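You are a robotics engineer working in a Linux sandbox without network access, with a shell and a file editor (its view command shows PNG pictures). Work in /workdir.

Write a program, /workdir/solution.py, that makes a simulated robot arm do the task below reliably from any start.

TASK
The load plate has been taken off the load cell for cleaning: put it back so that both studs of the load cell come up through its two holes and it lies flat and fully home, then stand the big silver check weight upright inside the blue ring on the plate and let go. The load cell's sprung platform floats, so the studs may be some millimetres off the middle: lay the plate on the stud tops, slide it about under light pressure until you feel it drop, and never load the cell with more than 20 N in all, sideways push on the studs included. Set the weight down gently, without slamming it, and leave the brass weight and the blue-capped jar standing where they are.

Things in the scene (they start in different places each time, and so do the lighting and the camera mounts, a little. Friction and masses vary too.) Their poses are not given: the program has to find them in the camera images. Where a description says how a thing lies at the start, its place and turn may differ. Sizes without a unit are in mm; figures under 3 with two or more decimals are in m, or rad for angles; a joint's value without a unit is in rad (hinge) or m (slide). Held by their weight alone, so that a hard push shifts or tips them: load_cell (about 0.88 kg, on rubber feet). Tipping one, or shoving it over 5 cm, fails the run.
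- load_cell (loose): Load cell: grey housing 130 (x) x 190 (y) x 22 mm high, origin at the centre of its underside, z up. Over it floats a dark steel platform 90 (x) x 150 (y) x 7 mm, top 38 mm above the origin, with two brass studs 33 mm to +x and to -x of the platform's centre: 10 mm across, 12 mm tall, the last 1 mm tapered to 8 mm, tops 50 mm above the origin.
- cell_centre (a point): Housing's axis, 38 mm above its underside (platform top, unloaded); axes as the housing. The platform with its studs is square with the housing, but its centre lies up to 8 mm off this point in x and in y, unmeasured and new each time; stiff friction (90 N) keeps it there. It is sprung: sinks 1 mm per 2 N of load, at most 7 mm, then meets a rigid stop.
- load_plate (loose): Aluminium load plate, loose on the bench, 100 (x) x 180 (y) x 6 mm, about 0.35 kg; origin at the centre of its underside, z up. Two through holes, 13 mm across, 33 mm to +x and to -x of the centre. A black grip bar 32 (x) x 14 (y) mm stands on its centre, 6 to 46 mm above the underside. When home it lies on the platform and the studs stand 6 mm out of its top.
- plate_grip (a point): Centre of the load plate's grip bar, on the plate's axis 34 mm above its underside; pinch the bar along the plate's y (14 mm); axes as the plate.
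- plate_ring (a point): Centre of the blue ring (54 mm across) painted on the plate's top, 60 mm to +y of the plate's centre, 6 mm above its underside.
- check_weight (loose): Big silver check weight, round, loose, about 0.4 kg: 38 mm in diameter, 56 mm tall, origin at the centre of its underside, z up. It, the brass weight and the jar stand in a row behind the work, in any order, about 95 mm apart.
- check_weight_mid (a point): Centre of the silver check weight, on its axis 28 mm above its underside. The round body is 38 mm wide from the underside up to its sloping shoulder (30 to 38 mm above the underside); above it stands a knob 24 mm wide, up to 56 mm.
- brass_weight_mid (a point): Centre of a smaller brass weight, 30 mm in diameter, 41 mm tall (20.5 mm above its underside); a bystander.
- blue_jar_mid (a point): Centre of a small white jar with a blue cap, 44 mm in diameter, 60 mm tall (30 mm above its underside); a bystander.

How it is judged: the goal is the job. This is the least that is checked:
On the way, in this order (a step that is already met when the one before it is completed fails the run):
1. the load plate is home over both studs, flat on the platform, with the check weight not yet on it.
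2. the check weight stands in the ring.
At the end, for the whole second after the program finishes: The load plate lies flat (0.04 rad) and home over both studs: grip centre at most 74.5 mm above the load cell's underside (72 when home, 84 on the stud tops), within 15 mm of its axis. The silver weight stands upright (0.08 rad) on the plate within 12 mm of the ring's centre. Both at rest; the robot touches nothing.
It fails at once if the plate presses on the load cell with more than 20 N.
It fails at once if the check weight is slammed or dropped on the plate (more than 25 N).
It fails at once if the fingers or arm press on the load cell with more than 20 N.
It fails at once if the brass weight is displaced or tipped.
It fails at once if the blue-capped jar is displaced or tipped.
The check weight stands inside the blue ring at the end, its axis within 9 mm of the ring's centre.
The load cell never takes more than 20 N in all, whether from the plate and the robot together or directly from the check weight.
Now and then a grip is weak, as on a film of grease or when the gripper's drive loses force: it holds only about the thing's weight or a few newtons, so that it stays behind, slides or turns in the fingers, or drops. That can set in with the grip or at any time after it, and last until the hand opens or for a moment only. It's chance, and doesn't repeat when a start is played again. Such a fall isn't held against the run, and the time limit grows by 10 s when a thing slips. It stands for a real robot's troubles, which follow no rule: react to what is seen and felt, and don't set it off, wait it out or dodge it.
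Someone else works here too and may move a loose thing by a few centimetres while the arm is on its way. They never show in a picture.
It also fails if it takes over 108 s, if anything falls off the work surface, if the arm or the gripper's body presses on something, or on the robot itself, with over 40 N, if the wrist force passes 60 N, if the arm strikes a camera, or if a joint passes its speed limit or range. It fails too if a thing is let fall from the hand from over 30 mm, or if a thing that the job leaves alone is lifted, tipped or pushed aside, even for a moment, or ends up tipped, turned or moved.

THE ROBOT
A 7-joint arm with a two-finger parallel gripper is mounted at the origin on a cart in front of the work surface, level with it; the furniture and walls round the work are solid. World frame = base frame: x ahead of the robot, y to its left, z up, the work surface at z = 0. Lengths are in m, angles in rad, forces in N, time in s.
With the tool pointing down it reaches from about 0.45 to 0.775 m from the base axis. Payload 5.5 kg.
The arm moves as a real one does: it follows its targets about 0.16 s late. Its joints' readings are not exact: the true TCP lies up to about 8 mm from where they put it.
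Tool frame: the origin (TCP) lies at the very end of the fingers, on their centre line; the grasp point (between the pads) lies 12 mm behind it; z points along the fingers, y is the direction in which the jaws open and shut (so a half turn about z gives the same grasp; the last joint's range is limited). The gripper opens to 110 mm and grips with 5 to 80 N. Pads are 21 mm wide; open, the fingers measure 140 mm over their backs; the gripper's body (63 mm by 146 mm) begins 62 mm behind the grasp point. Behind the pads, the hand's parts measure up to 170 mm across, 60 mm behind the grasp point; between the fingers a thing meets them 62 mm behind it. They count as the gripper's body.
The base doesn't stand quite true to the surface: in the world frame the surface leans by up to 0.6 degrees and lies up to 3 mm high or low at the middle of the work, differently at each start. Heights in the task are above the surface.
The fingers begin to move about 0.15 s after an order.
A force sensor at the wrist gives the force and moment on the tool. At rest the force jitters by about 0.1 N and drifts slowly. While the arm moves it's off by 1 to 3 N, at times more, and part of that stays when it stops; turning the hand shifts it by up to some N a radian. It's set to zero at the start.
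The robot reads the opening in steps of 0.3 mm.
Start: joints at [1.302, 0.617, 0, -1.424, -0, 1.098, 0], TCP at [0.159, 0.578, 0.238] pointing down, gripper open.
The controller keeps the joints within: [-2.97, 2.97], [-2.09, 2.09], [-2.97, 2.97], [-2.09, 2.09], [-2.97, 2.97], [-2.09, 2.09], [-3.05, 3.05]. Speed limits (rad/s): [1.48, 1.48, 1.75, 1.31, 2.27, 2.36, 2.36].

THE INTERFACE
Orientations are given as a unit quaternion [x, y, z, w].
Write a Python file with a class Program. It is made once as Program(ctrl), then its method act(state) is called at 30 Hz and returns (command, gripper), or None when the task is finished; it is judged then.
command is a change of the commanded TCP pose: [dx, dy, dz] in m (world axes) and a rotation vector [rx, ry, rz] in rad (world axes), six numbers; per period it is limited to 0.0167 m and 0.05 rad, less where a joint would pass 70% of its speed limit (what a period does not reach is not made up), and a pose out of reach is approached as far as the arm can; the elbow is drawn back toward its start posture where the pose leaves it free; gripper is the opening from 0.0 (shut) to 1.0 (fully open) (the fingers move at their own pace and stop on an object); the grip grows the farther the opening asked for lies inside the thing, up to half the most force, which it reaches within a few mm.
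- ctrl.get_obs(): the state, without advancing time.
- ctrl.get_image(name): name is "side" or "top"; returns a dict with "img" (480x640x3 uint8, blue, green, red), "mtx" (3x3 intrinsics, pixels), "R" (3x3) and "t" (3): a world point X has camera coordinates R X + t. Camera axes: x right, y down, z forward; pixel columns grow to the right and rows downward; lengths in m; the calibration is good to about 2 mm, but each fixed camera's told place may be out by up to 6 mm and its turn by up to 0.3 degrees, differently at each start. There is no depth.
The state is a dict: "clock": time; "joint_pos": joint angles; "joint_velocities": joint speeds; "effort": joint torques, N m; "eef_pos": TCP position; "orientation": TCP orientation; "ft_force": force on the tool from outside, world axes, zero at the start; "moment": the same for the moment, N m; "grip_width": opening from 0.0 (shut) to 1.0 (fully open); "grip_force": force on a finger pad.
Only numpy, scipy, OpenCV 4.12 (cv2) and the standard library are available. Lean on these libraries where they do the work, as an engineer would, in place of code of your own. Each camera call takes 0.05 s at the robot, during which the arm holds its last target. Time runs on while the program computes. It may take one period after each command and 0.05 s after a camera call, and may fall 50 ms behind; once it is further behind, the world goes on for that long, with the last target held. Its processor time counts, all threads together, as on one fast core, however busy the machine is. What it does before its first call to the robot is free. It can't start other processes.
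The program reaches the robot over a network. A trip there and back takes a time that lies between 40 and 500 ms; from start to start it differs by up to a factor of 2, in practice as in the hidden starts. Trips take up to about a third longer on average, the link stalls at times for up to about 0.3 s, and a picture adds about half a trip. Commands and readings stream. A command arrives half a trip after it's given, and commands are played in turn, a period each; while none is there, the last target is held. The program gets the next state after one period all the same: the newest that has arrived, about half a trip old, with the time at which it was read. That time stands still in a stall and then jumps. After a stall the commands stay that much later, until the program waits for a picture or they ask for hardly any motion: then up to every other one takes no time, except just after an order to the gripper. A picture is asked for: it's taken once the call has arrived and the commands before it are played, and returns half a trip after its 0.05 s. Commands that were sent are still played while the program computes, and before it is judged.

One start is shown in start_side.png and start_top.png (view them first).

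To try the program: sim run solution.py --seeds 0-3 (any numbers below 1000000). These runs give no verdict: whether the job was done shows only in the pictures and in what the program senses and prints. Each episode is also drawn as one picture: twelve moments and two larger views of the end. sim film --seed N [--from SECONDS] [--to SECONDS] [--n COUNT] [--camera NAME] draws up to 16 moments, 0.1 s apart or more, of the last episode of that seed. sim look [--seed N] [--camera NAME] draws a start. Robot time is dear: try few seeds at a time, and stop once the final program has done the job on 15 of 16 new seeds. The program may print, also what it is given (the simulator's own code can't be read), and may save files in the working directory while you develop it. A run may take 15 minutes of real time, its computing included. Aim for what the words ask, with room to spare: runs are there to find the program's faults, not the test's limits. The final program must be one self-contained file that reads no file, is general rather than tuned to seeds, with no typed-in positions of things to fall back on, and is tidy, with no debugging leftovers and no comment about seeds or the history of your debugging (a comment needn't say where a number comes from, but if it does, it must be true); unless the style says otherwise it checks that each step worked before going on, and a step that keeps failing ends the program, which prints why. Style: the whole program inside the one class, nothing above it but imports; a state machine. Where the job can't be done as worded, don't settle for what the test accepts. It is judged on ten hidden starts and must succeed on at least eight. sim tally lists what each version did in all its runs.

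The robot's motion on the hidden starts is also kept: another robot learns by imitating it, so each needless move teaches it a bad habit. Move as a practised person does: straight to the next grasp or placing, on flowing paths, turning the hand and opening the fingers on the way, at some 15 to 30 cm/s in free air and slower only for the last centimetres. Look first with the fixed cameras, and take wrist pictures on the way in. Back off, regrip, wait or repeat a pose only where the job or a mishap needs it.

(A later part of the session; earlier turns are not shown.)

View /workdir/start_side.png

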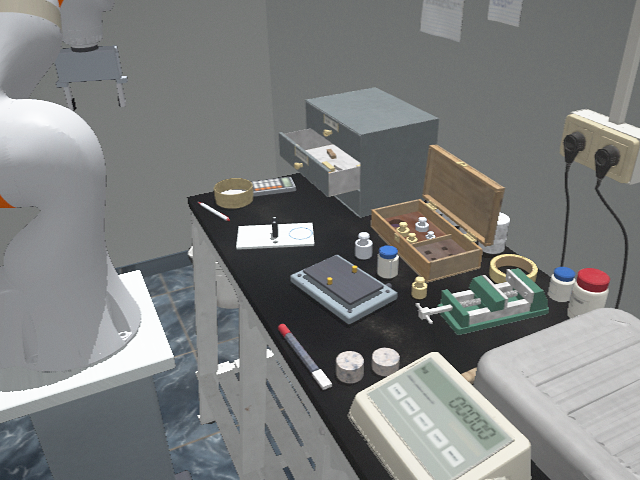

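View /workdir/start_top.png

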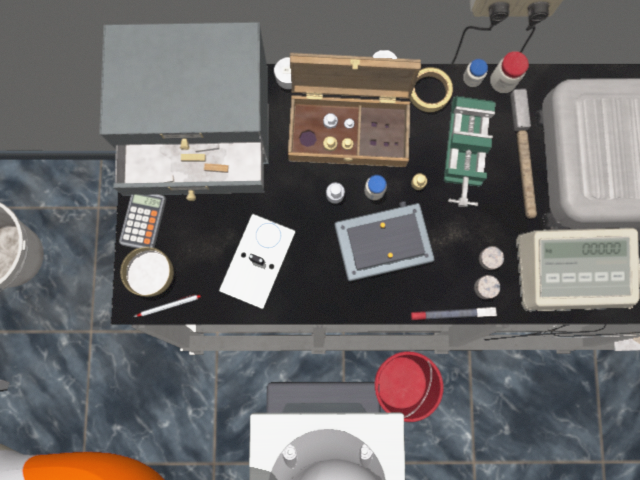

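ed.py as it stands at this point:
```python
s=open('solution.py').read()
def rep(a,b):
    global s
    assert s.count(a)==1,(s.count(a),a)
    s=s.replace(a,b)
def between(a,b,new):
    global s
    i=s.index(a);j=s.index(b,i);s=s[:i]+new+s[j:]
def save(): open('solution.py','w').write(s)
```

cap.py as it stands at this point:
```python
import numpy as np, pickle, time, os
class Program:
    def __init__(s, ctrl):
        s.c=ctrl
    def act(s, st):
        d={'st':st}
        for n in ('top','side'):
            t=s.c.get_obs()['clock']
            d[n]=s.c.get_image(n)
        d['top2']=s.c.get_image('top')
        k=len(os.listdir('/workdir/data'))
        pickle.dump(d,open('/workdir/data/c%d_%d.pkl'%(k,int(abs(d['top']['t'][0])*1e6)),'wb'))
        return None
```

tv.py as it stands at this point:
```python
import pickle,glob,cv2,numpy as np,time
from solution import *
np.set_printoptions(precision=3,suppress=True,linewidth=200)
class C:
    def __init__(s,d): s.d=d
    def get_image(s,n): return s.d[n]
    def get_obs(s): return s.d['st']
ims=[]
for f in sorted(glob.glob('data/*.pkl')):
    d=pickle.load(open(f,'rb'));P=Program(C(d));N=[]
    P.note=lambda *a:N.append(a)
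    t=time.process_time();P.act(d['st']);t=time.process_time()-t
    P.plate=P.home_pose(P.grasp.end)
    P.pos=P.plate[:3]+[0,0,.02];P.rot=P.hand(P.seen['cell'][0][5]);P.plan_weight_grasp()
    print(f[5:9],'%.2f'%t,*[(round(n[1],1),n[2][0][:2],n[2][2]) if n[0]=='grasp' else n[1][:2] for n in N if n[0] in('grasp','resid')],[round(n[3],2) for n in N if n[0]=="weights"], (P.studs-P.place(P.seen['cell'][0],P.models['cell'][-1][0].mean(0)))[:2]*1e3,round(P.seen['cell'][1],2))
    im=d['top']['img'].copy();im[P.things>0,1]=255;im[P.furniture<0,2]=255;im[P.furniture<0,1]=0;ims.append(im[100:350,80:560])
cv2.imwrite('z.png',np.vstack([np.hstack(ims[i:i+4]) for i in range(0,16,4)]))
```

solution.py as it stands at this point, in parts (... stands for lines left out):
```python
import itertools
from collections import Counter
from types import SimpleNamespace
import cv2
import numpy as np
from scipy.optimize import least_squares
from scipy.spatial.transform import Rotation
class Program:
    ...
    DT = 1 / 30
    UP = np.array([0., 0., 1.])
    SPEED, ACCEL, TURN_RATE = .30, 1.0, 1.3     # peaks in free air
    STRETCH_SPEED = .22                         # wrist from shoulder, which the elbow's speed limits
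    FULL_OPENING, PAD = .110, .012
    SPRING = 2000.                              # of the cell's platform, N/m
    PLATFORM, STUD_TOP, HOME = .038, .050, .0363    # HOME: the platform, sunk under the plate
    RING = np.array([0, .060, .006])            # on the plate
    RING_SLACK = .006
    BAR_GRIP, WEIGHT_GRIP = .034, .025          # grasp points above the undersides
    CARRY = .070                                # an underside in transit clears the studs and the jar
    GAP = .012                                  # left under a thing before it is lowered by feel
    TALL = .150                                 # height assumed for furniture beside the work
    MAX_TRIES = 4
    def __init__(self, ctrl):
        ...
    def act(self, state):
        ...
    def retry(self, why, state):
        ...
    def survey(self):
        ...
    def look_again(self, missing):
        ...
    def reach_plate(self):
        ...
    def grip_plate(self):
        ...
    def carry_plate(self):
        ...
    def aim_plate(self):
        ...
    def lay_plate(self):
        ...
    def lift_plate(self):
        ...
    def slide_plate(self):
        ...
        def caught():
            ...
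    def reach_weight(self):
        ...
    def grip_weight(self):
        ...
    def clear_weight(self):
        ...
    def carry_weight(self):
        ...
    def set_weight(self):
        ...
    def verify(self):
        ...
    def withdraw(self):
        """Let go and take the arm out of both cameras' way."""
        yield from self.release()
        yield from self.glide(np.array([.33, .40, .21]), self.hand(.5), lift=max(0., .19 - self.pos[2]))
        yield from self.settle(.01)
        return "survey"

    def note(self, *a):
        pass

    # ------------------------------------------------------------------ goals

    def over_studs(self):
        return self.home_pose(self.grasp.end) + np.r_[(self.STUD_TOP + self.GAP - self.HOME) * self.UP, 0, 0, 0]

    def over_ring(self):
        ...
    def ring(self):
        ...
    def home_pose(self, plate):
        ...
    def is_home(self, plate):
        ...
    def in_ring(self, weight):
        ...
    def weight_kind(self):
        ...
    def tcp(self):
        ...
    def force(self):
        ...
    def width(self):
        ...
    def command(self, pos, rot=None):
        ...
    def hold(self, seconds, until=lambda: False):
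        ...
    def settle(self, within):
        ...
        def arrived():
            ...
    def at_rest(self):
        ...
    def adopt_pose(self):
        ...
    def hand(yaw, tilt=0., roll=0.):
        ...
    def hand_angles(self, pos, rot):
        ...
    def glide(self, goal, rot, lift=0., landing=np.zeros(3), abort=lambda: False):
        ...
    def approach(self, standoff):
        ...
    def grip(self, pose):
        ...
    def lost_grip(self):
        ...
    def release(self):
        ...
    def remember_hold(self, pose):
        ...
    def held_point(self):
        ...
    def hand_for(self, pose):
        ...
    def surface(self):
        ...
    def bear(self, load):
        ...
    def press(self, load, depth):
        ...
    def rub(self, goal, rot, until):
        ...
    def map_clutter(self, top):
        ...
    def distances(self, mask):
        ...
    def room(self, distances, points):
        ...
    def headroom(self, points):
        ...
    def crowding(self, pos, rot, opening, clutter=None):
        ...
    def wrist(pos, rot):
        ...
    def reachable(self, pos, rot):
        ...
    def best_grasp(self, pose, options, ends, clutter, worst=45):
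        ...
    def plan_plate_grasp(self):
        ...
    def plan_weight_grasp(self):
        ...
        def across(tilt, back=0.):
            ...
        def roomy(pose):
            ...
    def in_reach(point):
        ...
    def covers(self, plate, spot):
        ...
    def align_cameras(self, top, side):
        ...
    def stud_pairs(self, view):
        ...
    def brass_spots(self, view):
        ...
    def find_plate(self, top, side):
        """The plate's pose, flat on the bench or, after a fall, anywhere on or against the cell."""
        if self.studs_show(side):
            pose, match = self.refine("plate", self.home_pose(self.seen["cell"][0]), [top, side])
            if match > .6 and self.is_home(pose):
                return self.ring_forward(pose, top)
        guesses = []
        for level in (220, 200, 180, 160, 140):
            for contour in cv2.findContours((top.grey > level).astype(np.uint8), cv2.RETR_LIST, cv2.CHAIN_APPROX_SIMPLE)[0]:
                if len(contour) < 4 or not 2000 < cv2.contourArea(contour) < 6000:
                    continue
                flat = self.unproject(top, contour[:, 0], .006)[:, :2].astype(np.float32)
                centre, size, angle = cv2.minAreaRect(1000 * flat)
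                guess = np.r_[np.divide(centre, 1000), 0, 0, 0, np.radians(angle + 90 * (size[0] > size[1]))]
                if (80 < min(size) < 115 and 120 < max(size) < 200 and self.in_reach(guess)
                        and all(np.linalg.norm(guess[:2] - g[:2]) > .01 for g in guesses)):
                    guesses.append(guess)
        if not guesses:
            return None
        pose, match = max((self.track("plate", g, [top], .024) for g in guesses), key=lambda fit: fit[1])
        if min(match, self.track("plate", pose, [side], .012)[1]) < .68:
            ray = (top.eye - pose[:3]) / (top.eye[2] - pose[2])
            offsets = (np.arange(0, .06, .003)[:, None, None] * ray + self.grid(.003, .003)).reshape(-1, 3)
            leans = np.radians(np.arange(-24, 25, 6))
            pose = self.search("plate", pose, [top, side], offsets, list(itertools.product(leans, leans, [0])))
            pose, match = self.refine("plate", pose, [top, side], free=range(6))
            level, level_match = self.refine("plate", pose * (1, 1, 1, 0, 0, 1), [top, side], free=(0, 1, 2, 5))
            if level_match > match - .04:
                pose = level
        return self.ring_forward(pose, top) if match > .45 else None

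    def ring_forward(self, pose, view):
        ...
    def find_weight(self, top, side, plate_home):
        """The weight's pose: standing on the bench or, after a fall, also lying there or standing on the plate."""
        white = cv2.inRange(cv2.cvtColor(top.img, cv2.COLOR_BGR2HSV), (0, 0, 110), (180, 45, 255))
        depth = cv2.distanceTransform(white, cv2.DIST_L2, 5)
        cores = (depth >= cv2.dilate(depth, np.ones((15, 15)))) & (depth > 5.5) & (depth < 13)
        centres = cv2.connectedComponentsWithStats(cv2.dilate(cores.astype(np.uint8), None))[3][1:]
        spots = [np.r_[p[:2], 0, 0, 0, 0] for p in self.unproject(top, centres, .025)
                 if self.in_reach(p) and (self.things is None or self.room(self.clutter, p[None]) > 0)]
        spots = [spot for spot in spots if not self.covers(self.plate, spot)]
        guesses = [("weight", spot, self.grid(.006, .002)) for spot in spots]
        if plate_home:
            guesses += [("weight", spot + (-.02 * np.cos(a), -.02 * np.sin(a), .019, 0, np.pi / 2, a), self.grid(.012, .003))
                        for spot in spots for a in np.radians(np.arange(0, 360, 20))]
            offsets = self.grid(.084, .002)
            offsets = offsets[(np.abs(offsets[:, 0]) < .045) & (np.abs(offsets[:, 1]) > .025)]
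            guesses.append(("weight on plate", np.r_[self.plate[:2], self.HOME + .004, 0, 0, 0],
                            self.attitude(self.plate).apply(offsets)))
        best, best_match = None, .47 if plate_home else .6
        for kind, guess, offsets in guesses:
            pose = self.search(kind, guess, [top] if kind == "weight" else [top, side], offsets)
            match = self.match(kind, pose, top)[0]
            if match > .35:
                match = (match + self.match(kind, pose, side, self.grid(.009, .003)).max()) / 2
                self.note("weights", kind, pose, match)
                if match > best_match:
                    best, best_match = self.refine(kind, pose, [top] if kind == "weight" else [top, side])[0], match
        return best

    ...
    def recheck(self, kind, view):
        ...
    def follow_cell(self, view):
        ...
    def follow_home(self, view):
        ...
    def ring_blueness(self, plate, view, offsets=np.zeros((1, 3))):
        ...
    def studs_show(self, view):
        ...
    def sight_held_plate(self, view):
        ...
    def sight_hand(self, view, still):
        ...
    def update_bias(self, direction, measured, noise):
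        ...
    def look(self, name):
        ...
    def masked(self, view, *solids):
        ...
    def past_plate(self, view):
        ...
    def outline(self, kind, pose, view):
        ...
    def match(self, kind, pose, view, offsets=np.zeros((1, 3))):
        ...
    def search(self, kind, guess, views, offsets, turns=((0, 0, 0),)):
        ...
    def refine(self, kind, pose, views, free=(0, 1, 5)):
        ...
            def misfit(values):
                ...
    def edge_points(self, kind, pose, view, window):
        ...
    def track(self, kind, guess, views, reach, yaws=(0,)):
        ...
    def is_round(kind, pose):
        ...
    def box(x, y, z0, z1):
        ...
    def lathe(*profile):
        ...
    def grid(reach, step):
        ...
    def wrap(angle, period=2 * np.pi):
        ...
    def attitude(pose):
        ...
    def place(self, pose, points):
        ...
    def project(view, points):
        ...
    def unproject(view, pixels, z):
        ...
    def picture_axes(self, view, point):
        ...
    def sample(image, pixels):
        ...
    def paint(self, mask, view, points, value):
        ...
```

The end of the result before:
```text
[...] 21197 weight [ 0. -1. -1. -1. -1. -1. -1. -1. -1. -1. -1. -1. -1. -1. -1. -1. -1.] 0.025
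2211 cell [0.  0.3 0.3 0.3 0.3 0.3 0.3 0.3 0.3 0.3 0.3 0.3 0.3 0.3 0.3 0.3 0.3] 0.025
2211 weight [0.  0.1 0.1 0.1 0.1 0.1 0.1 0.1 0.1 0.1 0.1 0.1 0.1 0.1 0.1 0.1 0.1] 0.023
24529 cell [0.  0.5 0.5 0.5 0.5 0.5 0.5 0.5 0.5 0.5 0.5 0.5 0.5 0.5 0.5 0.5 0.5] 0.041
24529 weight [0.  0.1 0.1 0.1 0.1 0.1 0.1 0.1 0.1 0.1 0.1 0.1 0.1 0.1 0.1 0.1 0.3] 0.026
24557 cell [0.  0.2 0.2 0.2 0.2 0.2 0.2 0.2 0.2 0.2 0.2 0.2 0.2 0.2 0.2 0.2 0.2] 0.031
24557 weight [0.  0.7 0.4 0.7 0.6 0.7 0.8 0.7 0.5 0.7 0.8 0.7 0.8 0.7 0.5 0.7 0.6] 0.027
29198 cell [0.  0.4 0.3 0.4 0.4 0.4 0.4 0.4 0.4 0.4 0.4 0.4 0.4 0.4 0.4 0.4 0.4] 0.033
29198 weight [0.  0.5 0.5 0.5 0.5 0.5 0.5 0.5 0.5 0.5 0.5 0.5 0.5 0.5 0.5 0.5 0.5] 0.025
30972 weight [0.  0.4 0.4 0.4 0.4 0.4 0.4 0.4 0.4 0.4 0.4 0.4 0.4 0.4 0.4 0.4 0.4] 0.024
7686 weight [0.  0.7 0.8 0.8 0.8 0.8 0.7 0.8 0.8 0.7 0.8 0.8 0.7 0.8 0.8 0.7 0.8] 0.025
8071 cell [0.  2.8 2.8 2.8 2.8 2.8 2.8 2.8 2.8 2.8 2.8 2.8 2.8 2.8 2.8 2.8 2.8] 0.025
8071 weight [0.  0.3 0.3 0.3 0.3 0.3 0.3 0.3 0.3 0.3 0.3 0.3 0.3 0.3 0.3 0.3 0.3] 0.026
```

```bash
cd /workdir; cp solution.py noted.py; cat > strip.py <<'E'
import re
s=open('noted.py').read()
s=s.replace("    def note(self, *a):\n        pass\n\n","")
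s=re.sub(r"(?m)^ *self\.note\(.*\n","",s)
open('solution.py','w').write(s)
E
python3 strip.py; sed -n 1,560p solution.py; awk 'length>120{print FILENAME": "FNR": "length}' solution.py; wc -l solution.py
```

```text
import itertools
from collections import Counter
from types import SimpleNamespace

import cv2
import numpy as np
from scipy.optimize import least_squares
from scipy.spatial.transform import Rotation


class Program:
    """Puts the load plate back on the load cell and stands the check weight in its ring.

    A state machine: each state is a generator that yields one command per period and returns the
    name of the next state, or None to end. A thing's pose is [x, y, z, roll, pitch, yaw] at the
    centre of its underside, as the cameras see it; adding `bias` gives the arm's own coordinates.
    """

    DT = 1 / 30
    UP = np.array([0., 0., 1.])
    SPEED, ACCEL, TURN_RATE = .30, 1.0, 1.3     # peaks in free air
    STRETCH_SPEED = .22                         # wrist from shoulder, which the elbow's speed limits
    FULL_OPENING, PAD = .110, .012
    SPRING = 2000.                              # of the cell's platform, N/m
    PLATFORM, STUD_TOP, HOME = .038, .050, .0363    # HOME: the platform, sunk under the plate
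    RING = np.array([0, .060, .006])            # on the plate
    RING_SLACK = .006
    BAR_GRIP, WEIGHT_GRIP = .034, .025          # grasp points above the undersides
    CARRY = .070                                # an underside in transit clears the studs and the jar
    GAP = .012                                  # left under a thing before it is lowered by feel
    TALL = .150                                 # height assumed for furniture beside the work
    MAX_TRIES = 4

    def __init__(self, ctrl):
        self.ctrl = ctrl
        body = self.lathe((.019, .001), (.019, .030), (.012, .036))
        knob = self.lathe((.012, .047), (.012, .053), (.009, .056))
        # Convex parts from back to front: +1 is brighter than what lies round it, -1 darker,
        # 0 may be either, and None only hides.
        self.models = {
            "plate": [(self.box(.100, .180, 0, .006), 1), (self.box(.100, .180, .006, .006), 1),
                      (self.box(.032, .014, .006, .046), -1)],
            "cell": [(np.vstack([self.box(.129, .189, .006, .020), self.box(.125, .185, .004, .022)]), 1),
                     (self.box(.092, .152, .031, .038), None)],
            "weight": [(body, 1), (knob, 1)],
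            "weight on plate": [(body, 0), (knob, 0)],
        }
        self.shift = {"top": np.zeros(3), "side": np.zeros(3)}
        self.bias, self.bias_cov = np.zeros(3), np.diag([.005, .005, .004]) ** 2
        self.plate = self.weight = self.studs = None
        self.seen = {}                          # each thing's last (pose, match) in the side camera
        self.top = self.things = self.clutter = self.furniture = None
        self.grasp = self.stud_level = None
        self.state = self.pos = self.rot = None
        self.opening, self.tare = self.FULL_OPENING, np.zeros(3)
        self.tries = Counter()
        self.states = {state.__name__: state for state in (
            self.survey, self.reach_plate, self.grip_plate, self.carry_plate, self.aim_plate,
            self.lay_plate, self.slide_plate, self.lift_plate, self.reach_weight, self.grip_weight,
            self.clear_weight, self.carry_weight, self.set_weight, self.verify, self.withdraw)}
        self.routine = self.survey()

    def act(self, state):
        self.state = state
        if self.pos is None:
            self.adopt_pose()
        while True:
            try:
                return next(self.routine)
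            except StopIteration as done:
                if done.value is None:
                    return None
                self.routine = self.states[done.value]()

    def retry(self, why, state):
        """The state to go on with after a mishap, or None if that mishap keeps coming back."""
        self.tries[why] += 1
        if self.tries[why] >= self.MAX_TRIES:
            print(f"Giving up: {why} ({self.MAX_TRIES} times).")
            return None
        print(f"{self.state['clock']:.1f} s: {why}.")
        return state

    # ------------------------------------------------------------------ states

    def survey(self):
        """With the arm out of the way, find everything in both cameras and see what is left to do."""
        top, side = self.look("top"), self.look("side")
        if self.studs is None and not self.align_cameras(top, side):
            return (yield from self.look_again("load cell"))
        self.plate = self.find_plate(top, side)
        if self.plate is None:
            return (yield from self.look_again("plate"))
        if self.things is not None:
            self.follow_cell(self.past_plate(side))
        home = self.is_home(self.plate)
        self.weight = self.find_weight(top, side, home)
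        if self.weight is None:
            return (yield from self.look_again("check weight"))
        if self.things is None:
            self.map_clutter(top)
        for kind, pose in (("plate", self.plate), (self.weight_kind(), self.weight)):
            self.seen[kind] = self.track(kind, pose, [side], .012)
        seen, match = self.seen[self.weight_kind()]
        if match > .45:     # the side camera, which also sights the hand, has the say across its view
            gap, (right, _) = (seen - self.weight)[:3], self.picture_axes(side, seen[:3])
            self.weight[:3] += .4 * gap + .6 * right * (right @ gap)
        if not home:
            return "reach_plate"
        self.plate = self.home_pose(self.plate)
        return None if self.in_ring(self.weight) else "reach_weight"

    def look_again(self, missing):
        yield from self.hold(.5)
        return self.retry(f"the {missing} is not to be seen", "survey")

    def reach_plate(self):
        """Fly to just short of the grip bar and make sure that the plate is still there."""
        self.grasp = self.plan_plate_grasp()
        if self.grasp is None:
            print("Giving up: the plate's grip bar is out of reach.")
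            return None
        yield from self.approach(.050)
        view = self.look("side")
        self.sight_hand(view, still=False)
        self.follow_cell(self.past_plate(view))
        moved = self.recheck("plate", view)
        if moved is None:
            return self.retry("the plate is gone from its place", "withdraw")
        if moved.any():
            self.plate = self.plate + moved
            self.grasp = self.plan_plate_grasp()
        return "grip_plate" if self.grasp else "reach_plate"

    def grip_plate(self):
        fault = yield from self.grip(self.plate)
        if fault:
            return self.retry(f"the grip on the plate {fault}", "withdraw" if fault == "missed" else "grip_plate")
        return "carry_plate"

    def carry_plate(self):
        goal = self.over_studs()
        droop = .1 * np.linalg.norm(self.plate[3:5])
        lift = max(self.CARRY - self.plate[2], .02) + droop
        if (yield from self.glide(*self.hand_for(goal), lift=lift, landing=(self.CARRY - goal[2]) * self.UP,
                                  abort=self.lost_grip)):
            return "aim_plate"
        yield from self.release()
        nearby = np.linalg.norm(self.pos[:2] - self.plate[:2]) < .1 and self.plate[2] == 0
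        return self.retry("the plate slipped out", "reach_plate" if nearby else "withdraw")

    def aim_plate(self):
        """Over the cell, see how the plate sits in the hand and bring its holes over the studs."""
        yield from self.settle(.002)
        view = self.look("side")
        self.tare = self.force + self.tare
        if self.lost_grip():
            return self.retry("the plate slipped out", "withdraw")
        self.plate = self.sight_held_plate(view)
        self.remember_hold(self.plate)
        self.follow_cell(self.past_plate(view))
        pos, rot = self.hand_for(self.over_studs())
        self.stud_level = pos[2] - self.GAP
        if np.linalg.norm(pos - self.pos) > .015 or self.plate[4]:
            yield from self.glide(pos, rot, lift=max(0., pos[2] - self.pos[2]))
            return self.retry("the plate was not square over the studs", "aim_plate")
        yield from self.glide(pos - .004 * self.UP, rot)
        self.tries["presses"] = 0
        return "lay_plate"

    def lay_plate(self):
        """Lower the plate until it bears, on the stud tops or home, and let go if it is home."""
        yield from self.press(5.5, .032)
        view = self.look("side")
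        if self.lost_grip():
            return self.retry("the plate slipped out", "withdraw")
        sunk = np.clip(self.force[2] / self.SPRING, 0, .007)
        guess = np.r_[self.studs[:2], self.PLATFORM - sunk, 0, 0, self.plate[5]]
        pose, match = self.track("plate", guess, [view], .006)
        depth, showing = self.stud_level - self.surface(), self.studs_show(view)
        fits = match > .45 and self.is_home(pose)
        if (fits and (showing or depth > .007)) or (showing and depth > .009):
            self.sight_hand(view, still=True)
            self.plate = self.home_pose(pose)
            middle = (pose + self.plate) / 2 if fits else self.plate
            self.update_bias(self.rot.apply([0, 1, 0]), self.tcp - np.r_[middle[:2], self.HOME + self.BAR_GRIP], .001)
            yield from self.release()
            return "reach_weight"
        self.tries["presses"] += 1
        if self.tries["presses"] > 3:
            return "lift_plate"
        if self.force[2] < 4 or (depth > .003 and showing):
            return "lay_plate"      # on its way down the studs already
        guess[2] = self.STUD_TOP - sunk
        self.plate, match = self.track("plate", guess, [view], .027, np.radians([-2, 0, 2]))
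        self.follow_cell(self.past_plate(view))
        return "slide_plate" if match > .45 else "lift_plate"

    def lift_plate(self):
        yield from self.glide(np.r_[self.pos[:2], max(self.stud_level, self.surface()) + self.GAP], self.rot)
        return self.retry("the plate does not drop over the studs", "aim_plate")

    def slide_plate(self):
        """Slide on the stud tops to where the holes should meet them, then round it, until the plate drops."""
        level = self.surface()
        centre = self.pos[:2] + self.studs[:2] - self.plate[:2]
        twist = np.clip(self.wrap(self.seen["cell"][0][5] - self.plate[5], np.pi), -.06, .06)
        rot = Rotation.from_rotvec(twist * self.UP) * self.rot

        def caught():
            return self.surface() < level - .0015 or np.linalg.norm(self.force[:2]) > 6 or self.lost_grip()

        turn = np.arange(np.pi, 5 * np.pi, .3)
        spiral = centre + .0005 * turn[:, None] * np.c_[np.cos(turn), np.sin(turn)]
        yield from self.rub(centre, rot, caught)
        if not (yield from self.hold(.5, caught)):
            for goal in spiral:
                yield from self.rub(goal, rot, caught)
        if self.surface() < level - .0015:
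            self.stud_level = level
        return "lay_plate"

    def reach_weight(self):
        """Fly to just short of the weight and make sure that it is still there."""
        self.grasp = self.plan_weight_grasp()
        if self.grasp is None:
            print("Giving up: the check weight is out of reach.")
            return None
        yield from self.approach(.065)
        yield from self.settle(.003)
        view = self.look("side")
        self.sight_hand(view, still=True)
        if not self.follow_home(view):
            return self.retry("the plate is no longer home", "withdraw")
        moved = self.recheck("weight", view) if self.weight_kind() == "weight" else np.zeros(6)
        if moved is None:
            return self.retry("the weight is gone from its place", "withdraw")
        if moved.any():
            self.weight = self.weight + moved
            self.grasp = self.plan_weight_grasp()
        return "grip_weight" if self.grasp else "reach_weight"

    def grip_weight(self):
        fault = yield from self.grip(self.weight)
        if fault:
            return self.retry(f"the grip on the weight {fault}", "withdraw" if fault == "missed" else "grip_weight")
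        return "clear_weight" if self.grasp.end[4] else "carry_weight"

    def clear_weight(self):
        """Lay a fallen weight down where the hand has room to stand it up."""
        pos, rot = self.hand_for(self.grasp.end)
        yield from self.glide(pos + .007 * self.UP, rot, lift=.1, landing=.09 * self.UP, abort=self.lost_grip)
        yield from self.settle(.002)
        return self.retry("the weight lay too close to other things", "withdraw")

    def carry_weight(self):
        goal = self.over_ring()
        start = self.held_point()
        way = np.linspace(start[:2], goal[:2], 20)
        over_bar = np.linalg.norm(way - self.plate[:2], axis=1).min() < .052
        height = self.CARRY + (.026 if over_bar or self.weight[4] else .005)
        if (yield from self.glide(*self.hand_for(goal), lift=max(0., height - start[2]),
                                  landing=(height - goal[2]) * self.UP, abort=self.lost_grip)):
            return "set_weight"
        yield from self.hold(.5)
        if self.width > .015 and not self.weight[4]:
            if self.grasp.width > .03:
                self.grasp.offset = self.grasp.offset + (0, 0, .035)
            self.grasp.width = self.width
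            return self.retry("the weight slid down and hangs by its knob", "carry_weight")
        yield from self.release()
        nearby = np.linalg.norm(self.pos[:2] - self.weight[:2]) < .07 and self.weight[2] == 0
        return self.retry("the weight slipped out", "reach_weight" if nearby else "withdraw")

    def set_weight(self):
        """Check the ring's place, lower the weight until the plate bears it, and let go."""
        yield from self.settle(.002)
        view = self.look("side")
        self.tare = self.force + self.tare
        if self.width < .015:
            return self.retry("the weight slipped out", "withdraw")
        self.follow_home(self.masked(view, self.held_point() + self.lathe((.021, -.005), (.021, .056))))
        self.sight_hand(view, still=True)
        pos, rot = self.hand_for(self.over_ring())
        yield from self.glide(np.r_[pos[:2], self.pos[2] - .003], rot)
        touched = yield from self.press(4.5, self.GAP + (.035 if self.width < .03 else .010))
        yield from self.release()
        yield from self.glide(self.pos + self.rot.apply([0, 0, -.080]), self.rot)
        return "verify" if touched else self.retry("the weight was not felt to land", "withdraw")

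    def verify(self):
        """Finish if the weight shows in the ring; if that is in doubt, take a proper look."""
        yield from self.settle(.01)
        view = self.look("side")
        guess = np.r_[self.ring - .002 * self.UP, 0, 0, 0]
        offsets = self.grid(.024, .002)
        matches = self.match("weight on plate", guess, view, offsets)
        centred = matches[np.linalg.norm(offsets, axis=1) < self.RING_SLACK].max()
        if centred < max(.36, .9 * matches.max()):
            return self.retry("the weight does not show in the middle of the ring", "withdraw")
        return None

    def withdraw(self):
        """Let go and take the arm out of both cameras' way."""
        yield from self.release()
        yield from self.glide(np.array([.33, .40, .21]), self.hand(.5), lift=max(0., .19 - self.pos[2]))
        yield from self.settle(.01)
        return "survey"

    # ------------------------------------------------------------------ goals

    def over_studs(self):
        return self.home_pose(self.grasp.end) + np.r_[(self.STUD_TOP + self.GAP - self.HOME) * self.UP, 0, 0, 0]

    def over_ring(self):
        return np.r_[self.ring + self.GAP * self.UP, 0, 0, self.grasp.end[5]]

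    @property
    def ring(self):
        return self.place(self.plate, self.RING)

    def home_pose(self, plate):
        """The plate's pose on the studs, with the ring at the same end as in this pose."""
        yaw = plate[5] + self.wrap(self.seen["cell"][0][5] - plate[5], np.pi)
        return np.r_[self.studs[:2], self.HOME, 0, 0, yaw]

    def is_home(self, plate):
        return (np.linalg.norm(plate[:2] - self.studs[:2]) < .0045 and abs(plate[2] - self.HOME) < .0055
                and not plate[3:5].any() and abs(self.wrap(plate[5] - self.seen["cell"][0][5], np.pi)) < .08)

    def in_ring(self, weight):
        return np.linalg.norm(weight[:2] - self.ring[:2]) < self.RING_SLACK and not weight[4]

    def weight_kind(self):
        return "weight on plate" if self.weight[2] > .03 else "weight"

    # ------------------------------------------------------------------ sensing and moving

    @property
    def tcp(self):
        return np.array(self.state["eef_pos"], float)

    @property
    def force(self):
        return np.array(self.state["ft_force"], float) - self.tare

    @property
    def width(self):
        return self.state["grip_width"] * self.FULL_OPENING

    def command(self, pos, rot=None):
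        rot = self.rot if rot is None else rot
        change = np.r_[pos - self.pos, (rot * self.rot.inv()).as_rotvec()]
        self.pos, self.rot = np.array(pos), rot
        return change, self.opening / self.FULL_OPENING

    def hold(self, seconds, until=lambda: False):
        for _ in range(round(seconds / self.DT)):
            if until():
                return True
            yield self.command(self.pos)
        return until()

    def settle(self, within):
        """Wait for the arm to catch up; if a joint's limit has cut the move short, make up the rest."""
        began = self.state["clock"]

        def arrived():
            return np.linalg.norm(self.tcp - self.pos) < within

        yield from self.hold(2, lambda: arrived() or (self.at_rest() and self.state["clock"] > began + 1))
        if not arrived():
            goal, rot = self.pos, self.rot
            self.adopt_pose()
            yield from self.glide(goal, rot)
            yield from self.hold(1, arrived)

    def at_rest(self):
        return np.abs(self.state["joint_velocities"]).max() < .01

    def adopt_pose(self):
        """Take the arm's pose for its target."""
        self.pos, self.rot = self.tcp, Rotation.from_quat(self.state["orientation"])

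    @staticmethod
    def hand(yaw, tilt=0., roll=0.):
        """Tool orientation: pointing down, jaws across the yaw, tilted about the jaws' axis."""
        return Rotation.from_euler("ZYX", [yaw, tilt, roll]) * Rotation.from_rotvec([0, np.pi, 0])

    def hand_angles(self, pos, rot):
        """Inverse of hand(), with the yaw unwrapped as the last joint's range demands."""
        yaw, tilt, roll = (rot * self.hand(0).inv()).as_euler("ZYX")
        bearing = np.arctan2(pos[1], pos[0])
        return np.array([bearing + self.wrap(yaw - bearing), tilt, roll])

    def glide(self, goal, rot, lift=0., landing=np.zeros(3), abort=lambda: False):
        """One flowing move of overlapping legs: a lift, a turning traverse, a landing. False if aborted."""
        start, angles = self.pos, self.hand_angles(self.pos, self.rot)
        turn = self.hand_angles(goal, rot) - angles
        legs = np.array([lift * self.UP, goal + landing - start - lift * self.UP, -landing])

        # The traverse bows outward where a straight line would fold the elbow up to its limit.
        shares = np.linspace(0, 1, 7)
        stretch = np.array([np.linalg.norm(self.wrist(start + legs[0] + s * legs[1], self.hand(*(angles + s * turn))))
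                            for s in shares])
        shortfall = min(.435, stretch[0], stretch[-1]) - stretch[1:-1]
        outward = (start + goal) * (1, 1, 0)
        bow = outward / np.linalg.norm(outward) * max(0., (shortfall / (shares * (1 - shares))[1:-1]).max())

        lengths = np.linalg.norm(legs, axis=1)
        spans = np.maximum(1.5 * lengths / self.SPEED, np.sqrt(6 * lengths / self.ACCEL)) + 1e-6
        swing = np.arctan2(goal[1], goal[0]) - np.arctan2(start[1], start[0])
        turning = max(abs(turn[0]), abs(turn[0] - swing)) + 2 * np.linalg.norm(turn[1:])
        spans[1] = max(spans[1], 1.5 * abs(stretch[-1] - stretch[0]) / self.STRETCH_SPEED, 1.5 * turning / self.TURN_RATE)
        begins = np.array([0, .6 * spans[0], 0])
        begins[2] = begins[1] + spans[1] - min(.55 * spans[2], .5 * spans[1])
        end, time, braking = (begins + spans).max(), 0., 0
        while time < end and braking < 5:
            braking += bool(braking or abort())
            time += (1 - braking / 6) * self.DT
            phase = np.clip((time - begins) / spans, 0, 1)
            share = phase ** 2 * (3 - 2 * phase)
            yield self.command(start + share @ legs + share[1] * (1 - share[1]) * bow,
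                               self.hand(*(angles + share[1] * turn)))
        return not braking

    def approach(self, standoff):
        """Fly to a stop short of the planned grasp, over whatever lies on the way, setting the fingers."""
        self.opening = self.grasp.opening
        back = self.grasp.rot.apply(-self.UP)
        goal = self.grasp.point + self.bias + (standoff - self.PAD) * back
        if self.pos[2] > .19:
            height = self.TALL + (.03 if self.headroom(np.linspace(self.pos, goal, 30)) < .06 else -.02)
        elif np.linalg.norm(goal[:2] - self.pos[:2]) > .07:
            height = .105
        else:
            height = 0.
        height = max(height, goal[2])
        yield from self.glide(goal, self.grasp.rot, lift=max(0., height - self.pos[2]),
                              landing=back * (height - goal[2]))

    def grip(self, pose):
        """Close on the thing at this pose; returns what went wrong, if anything did."""
        grasp = self.grasp
        back = grasp.rot.apply(-self.UP)
        goal = grasp.point + self.bias - self.PAD * back
        yield from self.glide(goal, grasp.rot, landing=back * (self.pos[2] - goal[2]) / back[2])
        yield from self.settle(.004)
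        self.opening = 0.
        yield from self.hold(1.6, lambda: self.state["grip_force"] > 25)
        on_it, firm = abs(self.width - grasp.width) < .004, self.state["grip_force"] > 25
        if on_it and firm:
            grasp.width = self.width
            self.remember_hold(pose)
            return None
        yield from self.release()
        return "is weak" if on_it else "missed"

    def lost_grip(self):
        return self.width < self.grasp.width - .005

    def release(self):
        wide_enough = min(self.grasp.opening - .002, self.width + .005)
        self.opening = self.grasp.opening
        yield from self.hold(1.5, lambda: self.width > wide_enough)

    def remember_hold(self, pose):
        self.grasp.offset = self.rot.inv().apply(pose[:3] + self.bias - self.pos)
        self.grasp.turn = self.rot.inv() * self.attitude(pose)

    def held_point(self):
        """Where the origin of the thing in the hand should be, going by how it was last known to sit."""
        return self.pos + self.rot.apply(self.grasp.offset) - self.bias

    def hand_for(self, pose):
        """Where the hand must be for the thing in it to have this pose."""
        rot = self.attitude(pose) * self.grasp.turn.inv()
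        return pose[:3] + self.bias - rot.apply(self.grasp.offset), rot

    def surface(self):
        """The hand's height at which the cell's spring would be unloaded."""
        return self.tcp[2] + self.force[2] / self.SPRING

    def bear(self, load):
        """Next target height for pressing on the cell. It is tied to a reading, so no delay can raise the load."""
        step = .03 * self.DT
        return np.clip(self.surface() - load / self.SPRING, self.pos[2] - step, self.pos[2] + step)

    def press(self, load, depth):
        """Go down, giving way sideways, until the cell bears this load. False if it never does."""
        floor, borne = self.pos[2] - depth, 0
        for _ in range(round(7 / self.DT)):
            push = self.force[:2]
            excess = push * max(0., 1 - 2.5 / (np.linalg.norm(push) + 1e-9))
            borne = borne + 1 if self.force[2] > load else 0
            if borne >= (20 if excess.any() else 2):
                return True
            if self.tcp[2] < floor:
                break
            yield self.command(np.r_[self.pos[:2] + np.clip(excess * 1.5e-5, -1e-4, 1e-4), self.bear(load + 3)])
        return False

    def rub(self, goal, rot, until):
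        """Slide to a place under light pressure, the target never far ahead of the hand."""
        for _ in range(round(12 / self.DT)):
            way, twist = goal - self.pos[:2], (rot * self.rot.inv()).as_rotvec()
            if until() or max(np.linalg.norm(way), .1 * np.linalg.norm(twist)) < 1e-5:
                return
            slack = .0015 - np.linalg.norm(self.pos[:2] - self.tcp[:2])
            step = way * min(1, np.clip(slack, 0, .008 * self.DT) / (np.linalg.norm(way) + 1e-9))
            yield self.command(np.r_[self.pos[:2] + step, self.bear(5)],
                               Rotation.from_rotvec(np.clip(twist, -.002, .002)) * self.rot)

    # ------------------------------------------------------------------ choosing grasps

    def map_clutter(self, top):
        """Mark in the top picture all that stands about, and the bulky grey furniture, which is tall."""
        hsv = cv2.cvtColor(top.img, cv2.COLOR_BGR2HSV)
        things = (hsv[..., 2] > 95).astype(np.uint8)
        self.paint(things, top, self.place(self.plate, self.box(.112, .192, 0, .006)), 0)
        self.paint(things, top, self.place(self.weight, self.lathe((.024, -.004), (.024, .056))), 0)
        self.paint(things, top, self.place(self.seen["cell"][0], self.box(.146, .206, 0, .022)), 0)
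        self.paint(things, top, self.box(.8, 1.6, 0, 0), 0)     # the robot's own surroundings
        bulk = cv2.morphologyEx(things & (hsv[..., 1] < 50), cv2.MORPH_OPEN, np.ones((23, 23)))
        self.top, self.things = top, things
        self.clutter = self.distances(things)
        self.furniture = self.distances(things & cv2.dilate(bulk, np.ones((25, 25))))

    def distances(self, mask):
        """Signed distance in metres from what is marked in the top picture."""
        pixel = np.linalg.norm(np.diff(self.unproject(self.top, [(320, 240), (321, 240)], .05), axis=0))
        return pixel * (cv2.distanceTransform(1 - mask, cv2.DIST_L2, 3) - cv2.distanceTransform(mask, cv2.DIST_L2, 3))

    def room(self, distances, points):
        return self.sample(distances, self.project(self.top, points)[None]).min()

    def headroom(self, points):
        """Level distance from the furniture, taken to be a wall under its rim."""
        return self.room(self.furniture, points * (1, 1, 0) + self.TALL * self.UP)

    def crowding(self, pos, rot, opening, clutter=None):
        """Cost of a hand pose, which grows as its low parts near any thing or its higher parts near furniture."""
        across = np.outer((-1, 1), (opening / 2, opening / 2 + .015)).ravel()
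        fingers = itertools.product((-.011, .011), across, (0, -.02, -.04, -.06))
        body = itertools.product((-.032, 0, .032), np.linspace(-.073, .073, 9), (-.074, -.1, -.125, -.15))
        points = rot.apply(np.vstack([*fingers, *body, self.lathe((.05, -.18), (.06, -.22))])) + pos
        rooms = [self.headroom(points[points[:, 2] < self.TALL + .02])]
        if clutter is not None:
            rooms.append(self.room(clutter, points[points[:, 2] < max(self.CARRY, pos[2] + .04)]))
        return sum((max(0., .016 - room) / .006) ** 3 for room in rooms)

    @staticmethod
    def wrist(pos, rot):
        """From the shoulder to the wrist's centre, for this hand pose."""
        return pos - rot.apply([0, 0, .284]) - (0, 0, .36)

    def reachable(self, pos, rot):
        """Whether the arm, elbow up, takes this pose with its joints short of their limits."""
        upper, fore = .42, .40
        wrist = self.wrist(pos + self.bias, rot)
solution.py: 414: 122
solution.py: 697: 124
solution.py: 736: 125
1008 solution.py
```

```bash
cd /workdir; cp noted.py solution.py; python3 - <<'E'
from ed import *
rep('''        yield from self.settle(.002)
        view = self.look("side")
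        self.tare = self.force + self.tare
        if self.lost_grip():''','''        view = yield from self.hover()
        if self.lost_grip():''')
rep('''        yield from self.settle(.002)
        view = self.look("side")
        self.tare = self.force + self.tare
        if self.width''','''        view = yield from self.hover()
        if self.width''')
rep('''    def lost_grip(self):''','''    def hover(self):
        """Come to rest with the thing hanging free, zero the force reading and take a side picture."""
        yield from self.settle(.002)
        if self.force[2] > 1.5:     # it has slid down in the fingers and touches already
            yield from self.glide(self.pos + .015 * self.UP, self.rot)
            yield from self.settle(.002)
        view = self.look("side")
        self.zero_force()
        return view

    def zero_force(self):
        self.tare = self.tare + self.force

    def lost_grip(self):''')
rep('''        self.opening = 0.
''','''        self.zero_force()
        self.opening = 0.
''')
rep('''        yield from self.glide(np.r_[self.pos[:2], max(self.stud_level, self.surface()) + self.GAP], self.rot)
''','''        """Take the plate off the studs for a fresh try."""
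        yield from self.glide(np.r_[self.pos[:2], max(self.stud_level, self.surface()) + self.GAP], self.rot)
''')
rep("self.press(4.5, self.GAP + (.035 if self.width < .03 else .010))","self.press(4.5, self.pos[2] - pos[2] + self.GAP + (.035 if self.width < .03 else .012))")
rep("        touched = yield from self.press(4.5, self.pos[2] - pos[2] + self.GAP + (.035 if self.width < .03 else .012))",
"        spare = .035 if self.width < .03 else .012\n        touched = yield from self.press(4.5, self.pos[2] - pos[2] + self.GAP + spare)")
rep("np.array([.33, .40, .21]), self.hand(.5)","self.ASIDE, self.hand(.5)")
rep("    MAX_TRIES = 4\n","    ASIDE = np.array([.33, .40, .21])           # where the hand hides nothing from the cameras\n    MAX_TRIES = 4\n")
rep("    RING_SLACK = .006\n","    RING_SLACK = .006                           # a weight farther off the ring's centre is set down again\n")
rep("        spans[1] = max(spans[1], 1.5 * abs(stretch[-1] - stretch[0]) / self.STRETCH_SPEED, 1.5 * turning / self.TURN_RATE)","        spans[1] = max(spans[1], 1.5 * turning / self.TURN_RATE,\n                       1.5 * abs(stretch[-1] - stretch[0]) / self.STRETCH_SPEED)")
rep('''            for contour in cv2.findContours((top.grey > level).astype(np.uint8), cv2.RETR_LIST, cv2.CHAIN_APPROX_SIMPLE)[0]:''','''            bright = (top.grey > level).astype(np.uint8)
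            for contour in cv2.findContours(bright, cv2.RETR_LIST, cv2.CHAIN_APPROX_SIMPLE)[0]:''')
rep('''            guesses += [("weight", spot + (-.02 * np.cos(a), -.02 * np.sin(a), .019, 0, np.pi / 2, a), self.grid(.012, .003))
                        for spot in spots for a in np.radians(np.arange(0, 360, 20))]
''','''            lying = [(-.02 * np.cos(a), -.02 * np.sin(a), .019, 0, np.pi / 2, a)
                     for a in np.radians(np.arange(0, 360, 20))]
            guesses += [("weight", spot + change, self.grid(.012, .003)) for spot in spots for change in lying]
''')
rep('self.note("weights", kind, pose, match)','self.note("weights", kind, pose, match, self.match(kind, pose, top)[0])')
save()
E
cp solution.py noted.py; sed -i "/top2/d" cap.py; sim run cap.py --seeds 100-127 | grep -c ran
cat > tv.py <<'E'
import pickle,glob,cv2,numpy as np,time
from noted import *
np.set_printoptions(precision=3,suppress=True,linewidth=200)
class C:
    def __init__(s,d): s.d=d
    def get_image(s,n): return s.d[n]
    def get_obs(s): return s.d['st']
ims=[]
for f in sorted(glob.glob('data/*.pkl')):
    d=pickle.load(open(f,'rb'));P=Program(C(d));N=[]
    if 'top2' in d: continue
    P.note=lambda *a:N.append(a)
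    P.act(d['st'])
    im=d['top']['img'].copy()
    try:
      pl=P.plate.copy()
      for k,q in(('plate',pl),('weight',P.weight),('cell',P.seen['cell'][0])):
        for u in P.project(P.top,P.place(q,P.outline(k,q,P.top)[0])): im[round(u[1]),round(u[0])]=(0,0,255)
      P.plate=P.home_pose(P.grasp.end);P.pos=P.plate[:3]+[0,0,.02];P.rot=P.hand(P.seen['cell'][0][5]);P.plan_weight_grasp()
      print(len(ims),f[5:-4],pl[2:5],*[(round(n[1],1),n[2] and n[2][0][:2],n[2] and n[2][2]) if n[0]=='grasp' else n[1][:2] for n in N if n[0] in('grasp','resid')],sorted([(round(float(n[3]),2),round(float(n[4]),2)) for n in N if n[0]=='weights'])[-2:],[round(float(v[1]),2) for v in P.seen.values()])
    except Exception as e: print(len(ims),f,'FAIL',e,N)
    ims.append(im[130:340,170:490])
ims+=[0*ims[0]]*(30-len(ims))
cv2.imwrite('z.png',np.vstack([np.hstack(ims[i:i+6]) for i in range(0,30,6)]))
E
python3 tv.py | sed 's/np.float..//g;s/array//g'
```

View /workdir/z.png

```text
28
0 c16_48649 [0. 0. 0.] [ 0.    -0.005] ((0.7), ([0.08, 0.  ]), 0.014) ((5.5), ([-1.672,  0.262]), 0.038) [(0.5, 0.58), (0.82, 0.82)] [0.81, 0.86, 0.79]
1 c17_8836 [ 0. -0. -0.] [-0.    -0.005] ((0.7), ([0.97, 0.  ]), 0.014) ((0.4), ([0.836, 0.   ]), 0.038) [(0.53, 0.61), (0.83, 0.83)] [0.81, 0.81, 0.82]
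2 c18_19784 [ 0. -0. -0.] [-0.001 -0.003] ((0.6), ([0.614, 0.   ]), 0.014) ((0.7), ([1.432, 0.   ]), 0.038) [(0.51, 0.6), (0.78, 0.8)] [0.81, 0.81, 0.73]
3 c19_9468 [ 0. -0. -0.] [-0.001  0.004] ((0.9), ([1.482, 0.   ]), 0.014) ((0.3), ([-0.342,  0.   ]), 0.038) [(0.52, 0.61), (0.8, 0.8)] [0.81, 0.82, 0.78]
4 c20_28222 [0. 0. 0.] [0.001 0.001] ((1.0), ([1.369, 0.   ]), 0.014) ((0.5), ([-1.244,  0.   ]), 0.038) [(0.52, 0.58), (0.81, 0.81)] [0.87, 0.81, 0.81]
5 c21_51727 [ 0. -0. -0.] [-0.001 -0.001] ((0.9), ([1.438, 0.   ]), 0.014) ((0.5), ([-1.047,  0.   ]), 0.038) [(0.51, 0.6), (0.82, 0.82)] [0.78, 0.81, 0.79]
6 c22_21942 [ 0. -0. -0.] [-0.001 -0.001] ((1.1), ([1.539, 0.   ]), 0.014) ((0.1), ([-0.28,  0.  ]), 0.038) [(0.51, 0.59), (0.81, 0.78)] [0.83, 0.8, 0.84]
7 c23_24706 [0. 0. 0.] [-0.001 -0.004] ((0.6), ([0.059, 0.   ]), 0.014) ((0.0), ([0.044, 0.   ]), 0.038) [(0.53, 0.6), (0.81, 0.79)] [0.86, 0.88, 0.81]
8 c24_8491 [0. 0. 0.] [0.003 0.006] ((7.3), ([1.645, 0.   ]), 0.032) ((0.4), ([-0.867,  0.   ]), 0.038) [(0.53, 0.59), (0.78, 0.8)] [0.87, 0.87, 0.74]
9 c25_2657 [0. 0. 0.] [ 0.002 -0.001] ((1.1), ([1.678, 0.   ]), 0.014) ((2.5), ([-0.165,  0.262]), 0.038) [(0.52, 0.6), (0.81, 0.8)] [0.83, 0.81, 0.81]
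10 c26_8033 [0. 0. 0.] [ 0.001 -0.001] ((0.7), ([0.042, 0.   ]), 0.014) ((0.0), ([0.113, 0.   ]), 0.038) [(0.52, 0.57), (0.78, 0.76)] [0.85, 0.86, 0.76]
11 c27_36292 [ 0. -0. -0.] [-0.003  0.001] ((6.4), ([-0.255,  0.384]), 0.014) ((2.7), ([-0.398,  0.   ]), 0.038) [(0.5, 0.57), (0.75, 0.73)] [0.81, 0.83, 0.78]
12 c28_42858 [ 0. -0. -0.] [ 0.002 -0.004] ((0.8), ([0.213, 0.   ]), 0.014) ((0.0), ([-0.244,  0.   ]), 0.038) [(0.52, 0.59), (0.8, 0.76)] [0.87, 0.84, 0.78]
13 c29_2620 [ 0. -0. -0.] [-0.003  0.001] ((0.7), ([-0.05,  0.  ]), 0.014) ((0.0), ([0.058, 0.   ]), 0.038) [(0.52, 0.59), (0.83, 0.82)] [0.83, 0.89, 0.78]
14 c30_5476 [ 0. -0. -0.] [-0.001 -0.002] ((1.6), ([2.083, 0.   ]), 0.014) ((9.3), ([-0.68 , -0.262]), 0.038) [(0.54, 0.6), (0.77, 0.78)] [0.84, 0.84, 0.71]
15 c31_18259 [0. 0. 0.] [-0.001 -0.001] ((1.7), ([2.241, 0.   ]), 0.014) ((0.3), ([0.681, 0.   ]), 0.038) [(0.52, 0.6), (0.79, 0.8)] [0.8, 0.85, 0.77]
16 c32_18221 [0. 0. 0.] [-0.002  0.002] ((0.9), ([-0.09,  0.  ]), 0.014) ((2.5), ([ 0.751, -0.262]), 0.038) [(0.51, 0.57), (0.78, 0.79)] [0.82, 0.87, 0.76]
17 c33_15997 [0. 0. 0.] [0.002 0.005] ((0.8), ([1.279, 0.   ]), 0.014) ((0.1), ([-0.08,  0.  ]), 0.038) [(0.53, 0.59), (0.81, 0.76)] [0.84, 0.69, 0.84]
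18 c34_3961 [0. 0. 0.] [0.003 0.003] ((7.5), ([1.793, 0.   ]), 0.032) ((0.0), ([-0.15,  0.  ]), 0.038) [(0.51, 0.59), (0.81, 0.8)] [0.88, 0.84, 0.82]
19 c35_15042 [0. 0. 0.] [0.001 0.002] ((1.2), ([-0.602,  0.   ]), 0.014) ((0.0), ([-0.183,  0.   ]), 0.038) [(0.53, 0.59), (0.82, 0.83)] [0.84, 0.89, 0.79]
20 c36_11261 [0. 0. 0.] [-0.002 -0.005] ((0.7), ([1.303, 0.   ]), 0.014) ((0.6), ([1.131, 0.   ]), 0.038) [(0.52, 0.6), (0.81, 0.81)] [0.75, 0.8, 0.81]
21 c37_10023 [ 0. -0. -0.] [0.    0.002] ((0.7), ([1.128, 0.   ]), 0.014) ((2.8), ([ 1.348, -0.262]), 0.038) [(0.51, 0.58), (0.8, 0.76)] [0.85, 0.82, 0.83]
22 c38_6999 [ 0. -0. -0.] [-0.    -0.003] ((1.5), ([-0.846,  0.   ]), 0.014) ((0.0), ([-0.146,  0.   ]), 0.038) [(0.51, 0.58), (0.81, 0.79)] [0.85, 0.86, 0.79]
23 c39_2392 [ 0. -0. -0.] [0.003 0.002] ((1.3), ([1.695, 0.   ]), 0.014) ((0.1), ([-0.428,  0.   ]), 0.038) [(0.5, 0.57), (0.79, 0.79)] [0.86, 0.79, 0.74]
24 c40_34701 [0. 0. 0.] [-0.001  0.001] ((1.7), ([-0.86,  0.  ]), 0.014) ((0.0), ([0.112, 0.   ]), 0.038) [(0.52, 0.59), (0.83, 0.82)] [0.84, 0.83, 0.83]
25 c41_15842 [0. 0. 0.] [ 0.002 -0.002] ((1.6), ([ 0.236, -0.209]), 0.014) ((0.0), ([0.176, 0.   ]), 0.038) [(0.49, 0.57), (0.82, 0.81)] [0.79, 0.83, 0.8]
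26 c42_491 [ 0. -0. -0.] [-0.    -0.003] ((1.2), ([1.694, 0.   ]), 0.014) ((0.3), ([0.484, 0.   ]), 0.038) [(0.53, 0.61), (0.82, 0.8)] [0.87, 0.81, 0.81]
27 c43_24727 [ 0. -0. -0.] [-0.     0.001] ((1.1), ([-0.273,  0.   ]), 0.014) ((0.0), ([0.203, 0.   ]), 0.038) [(0.5, 0.56), (0.83, 0.81)] [0.86, 0.83, 0.85]
```

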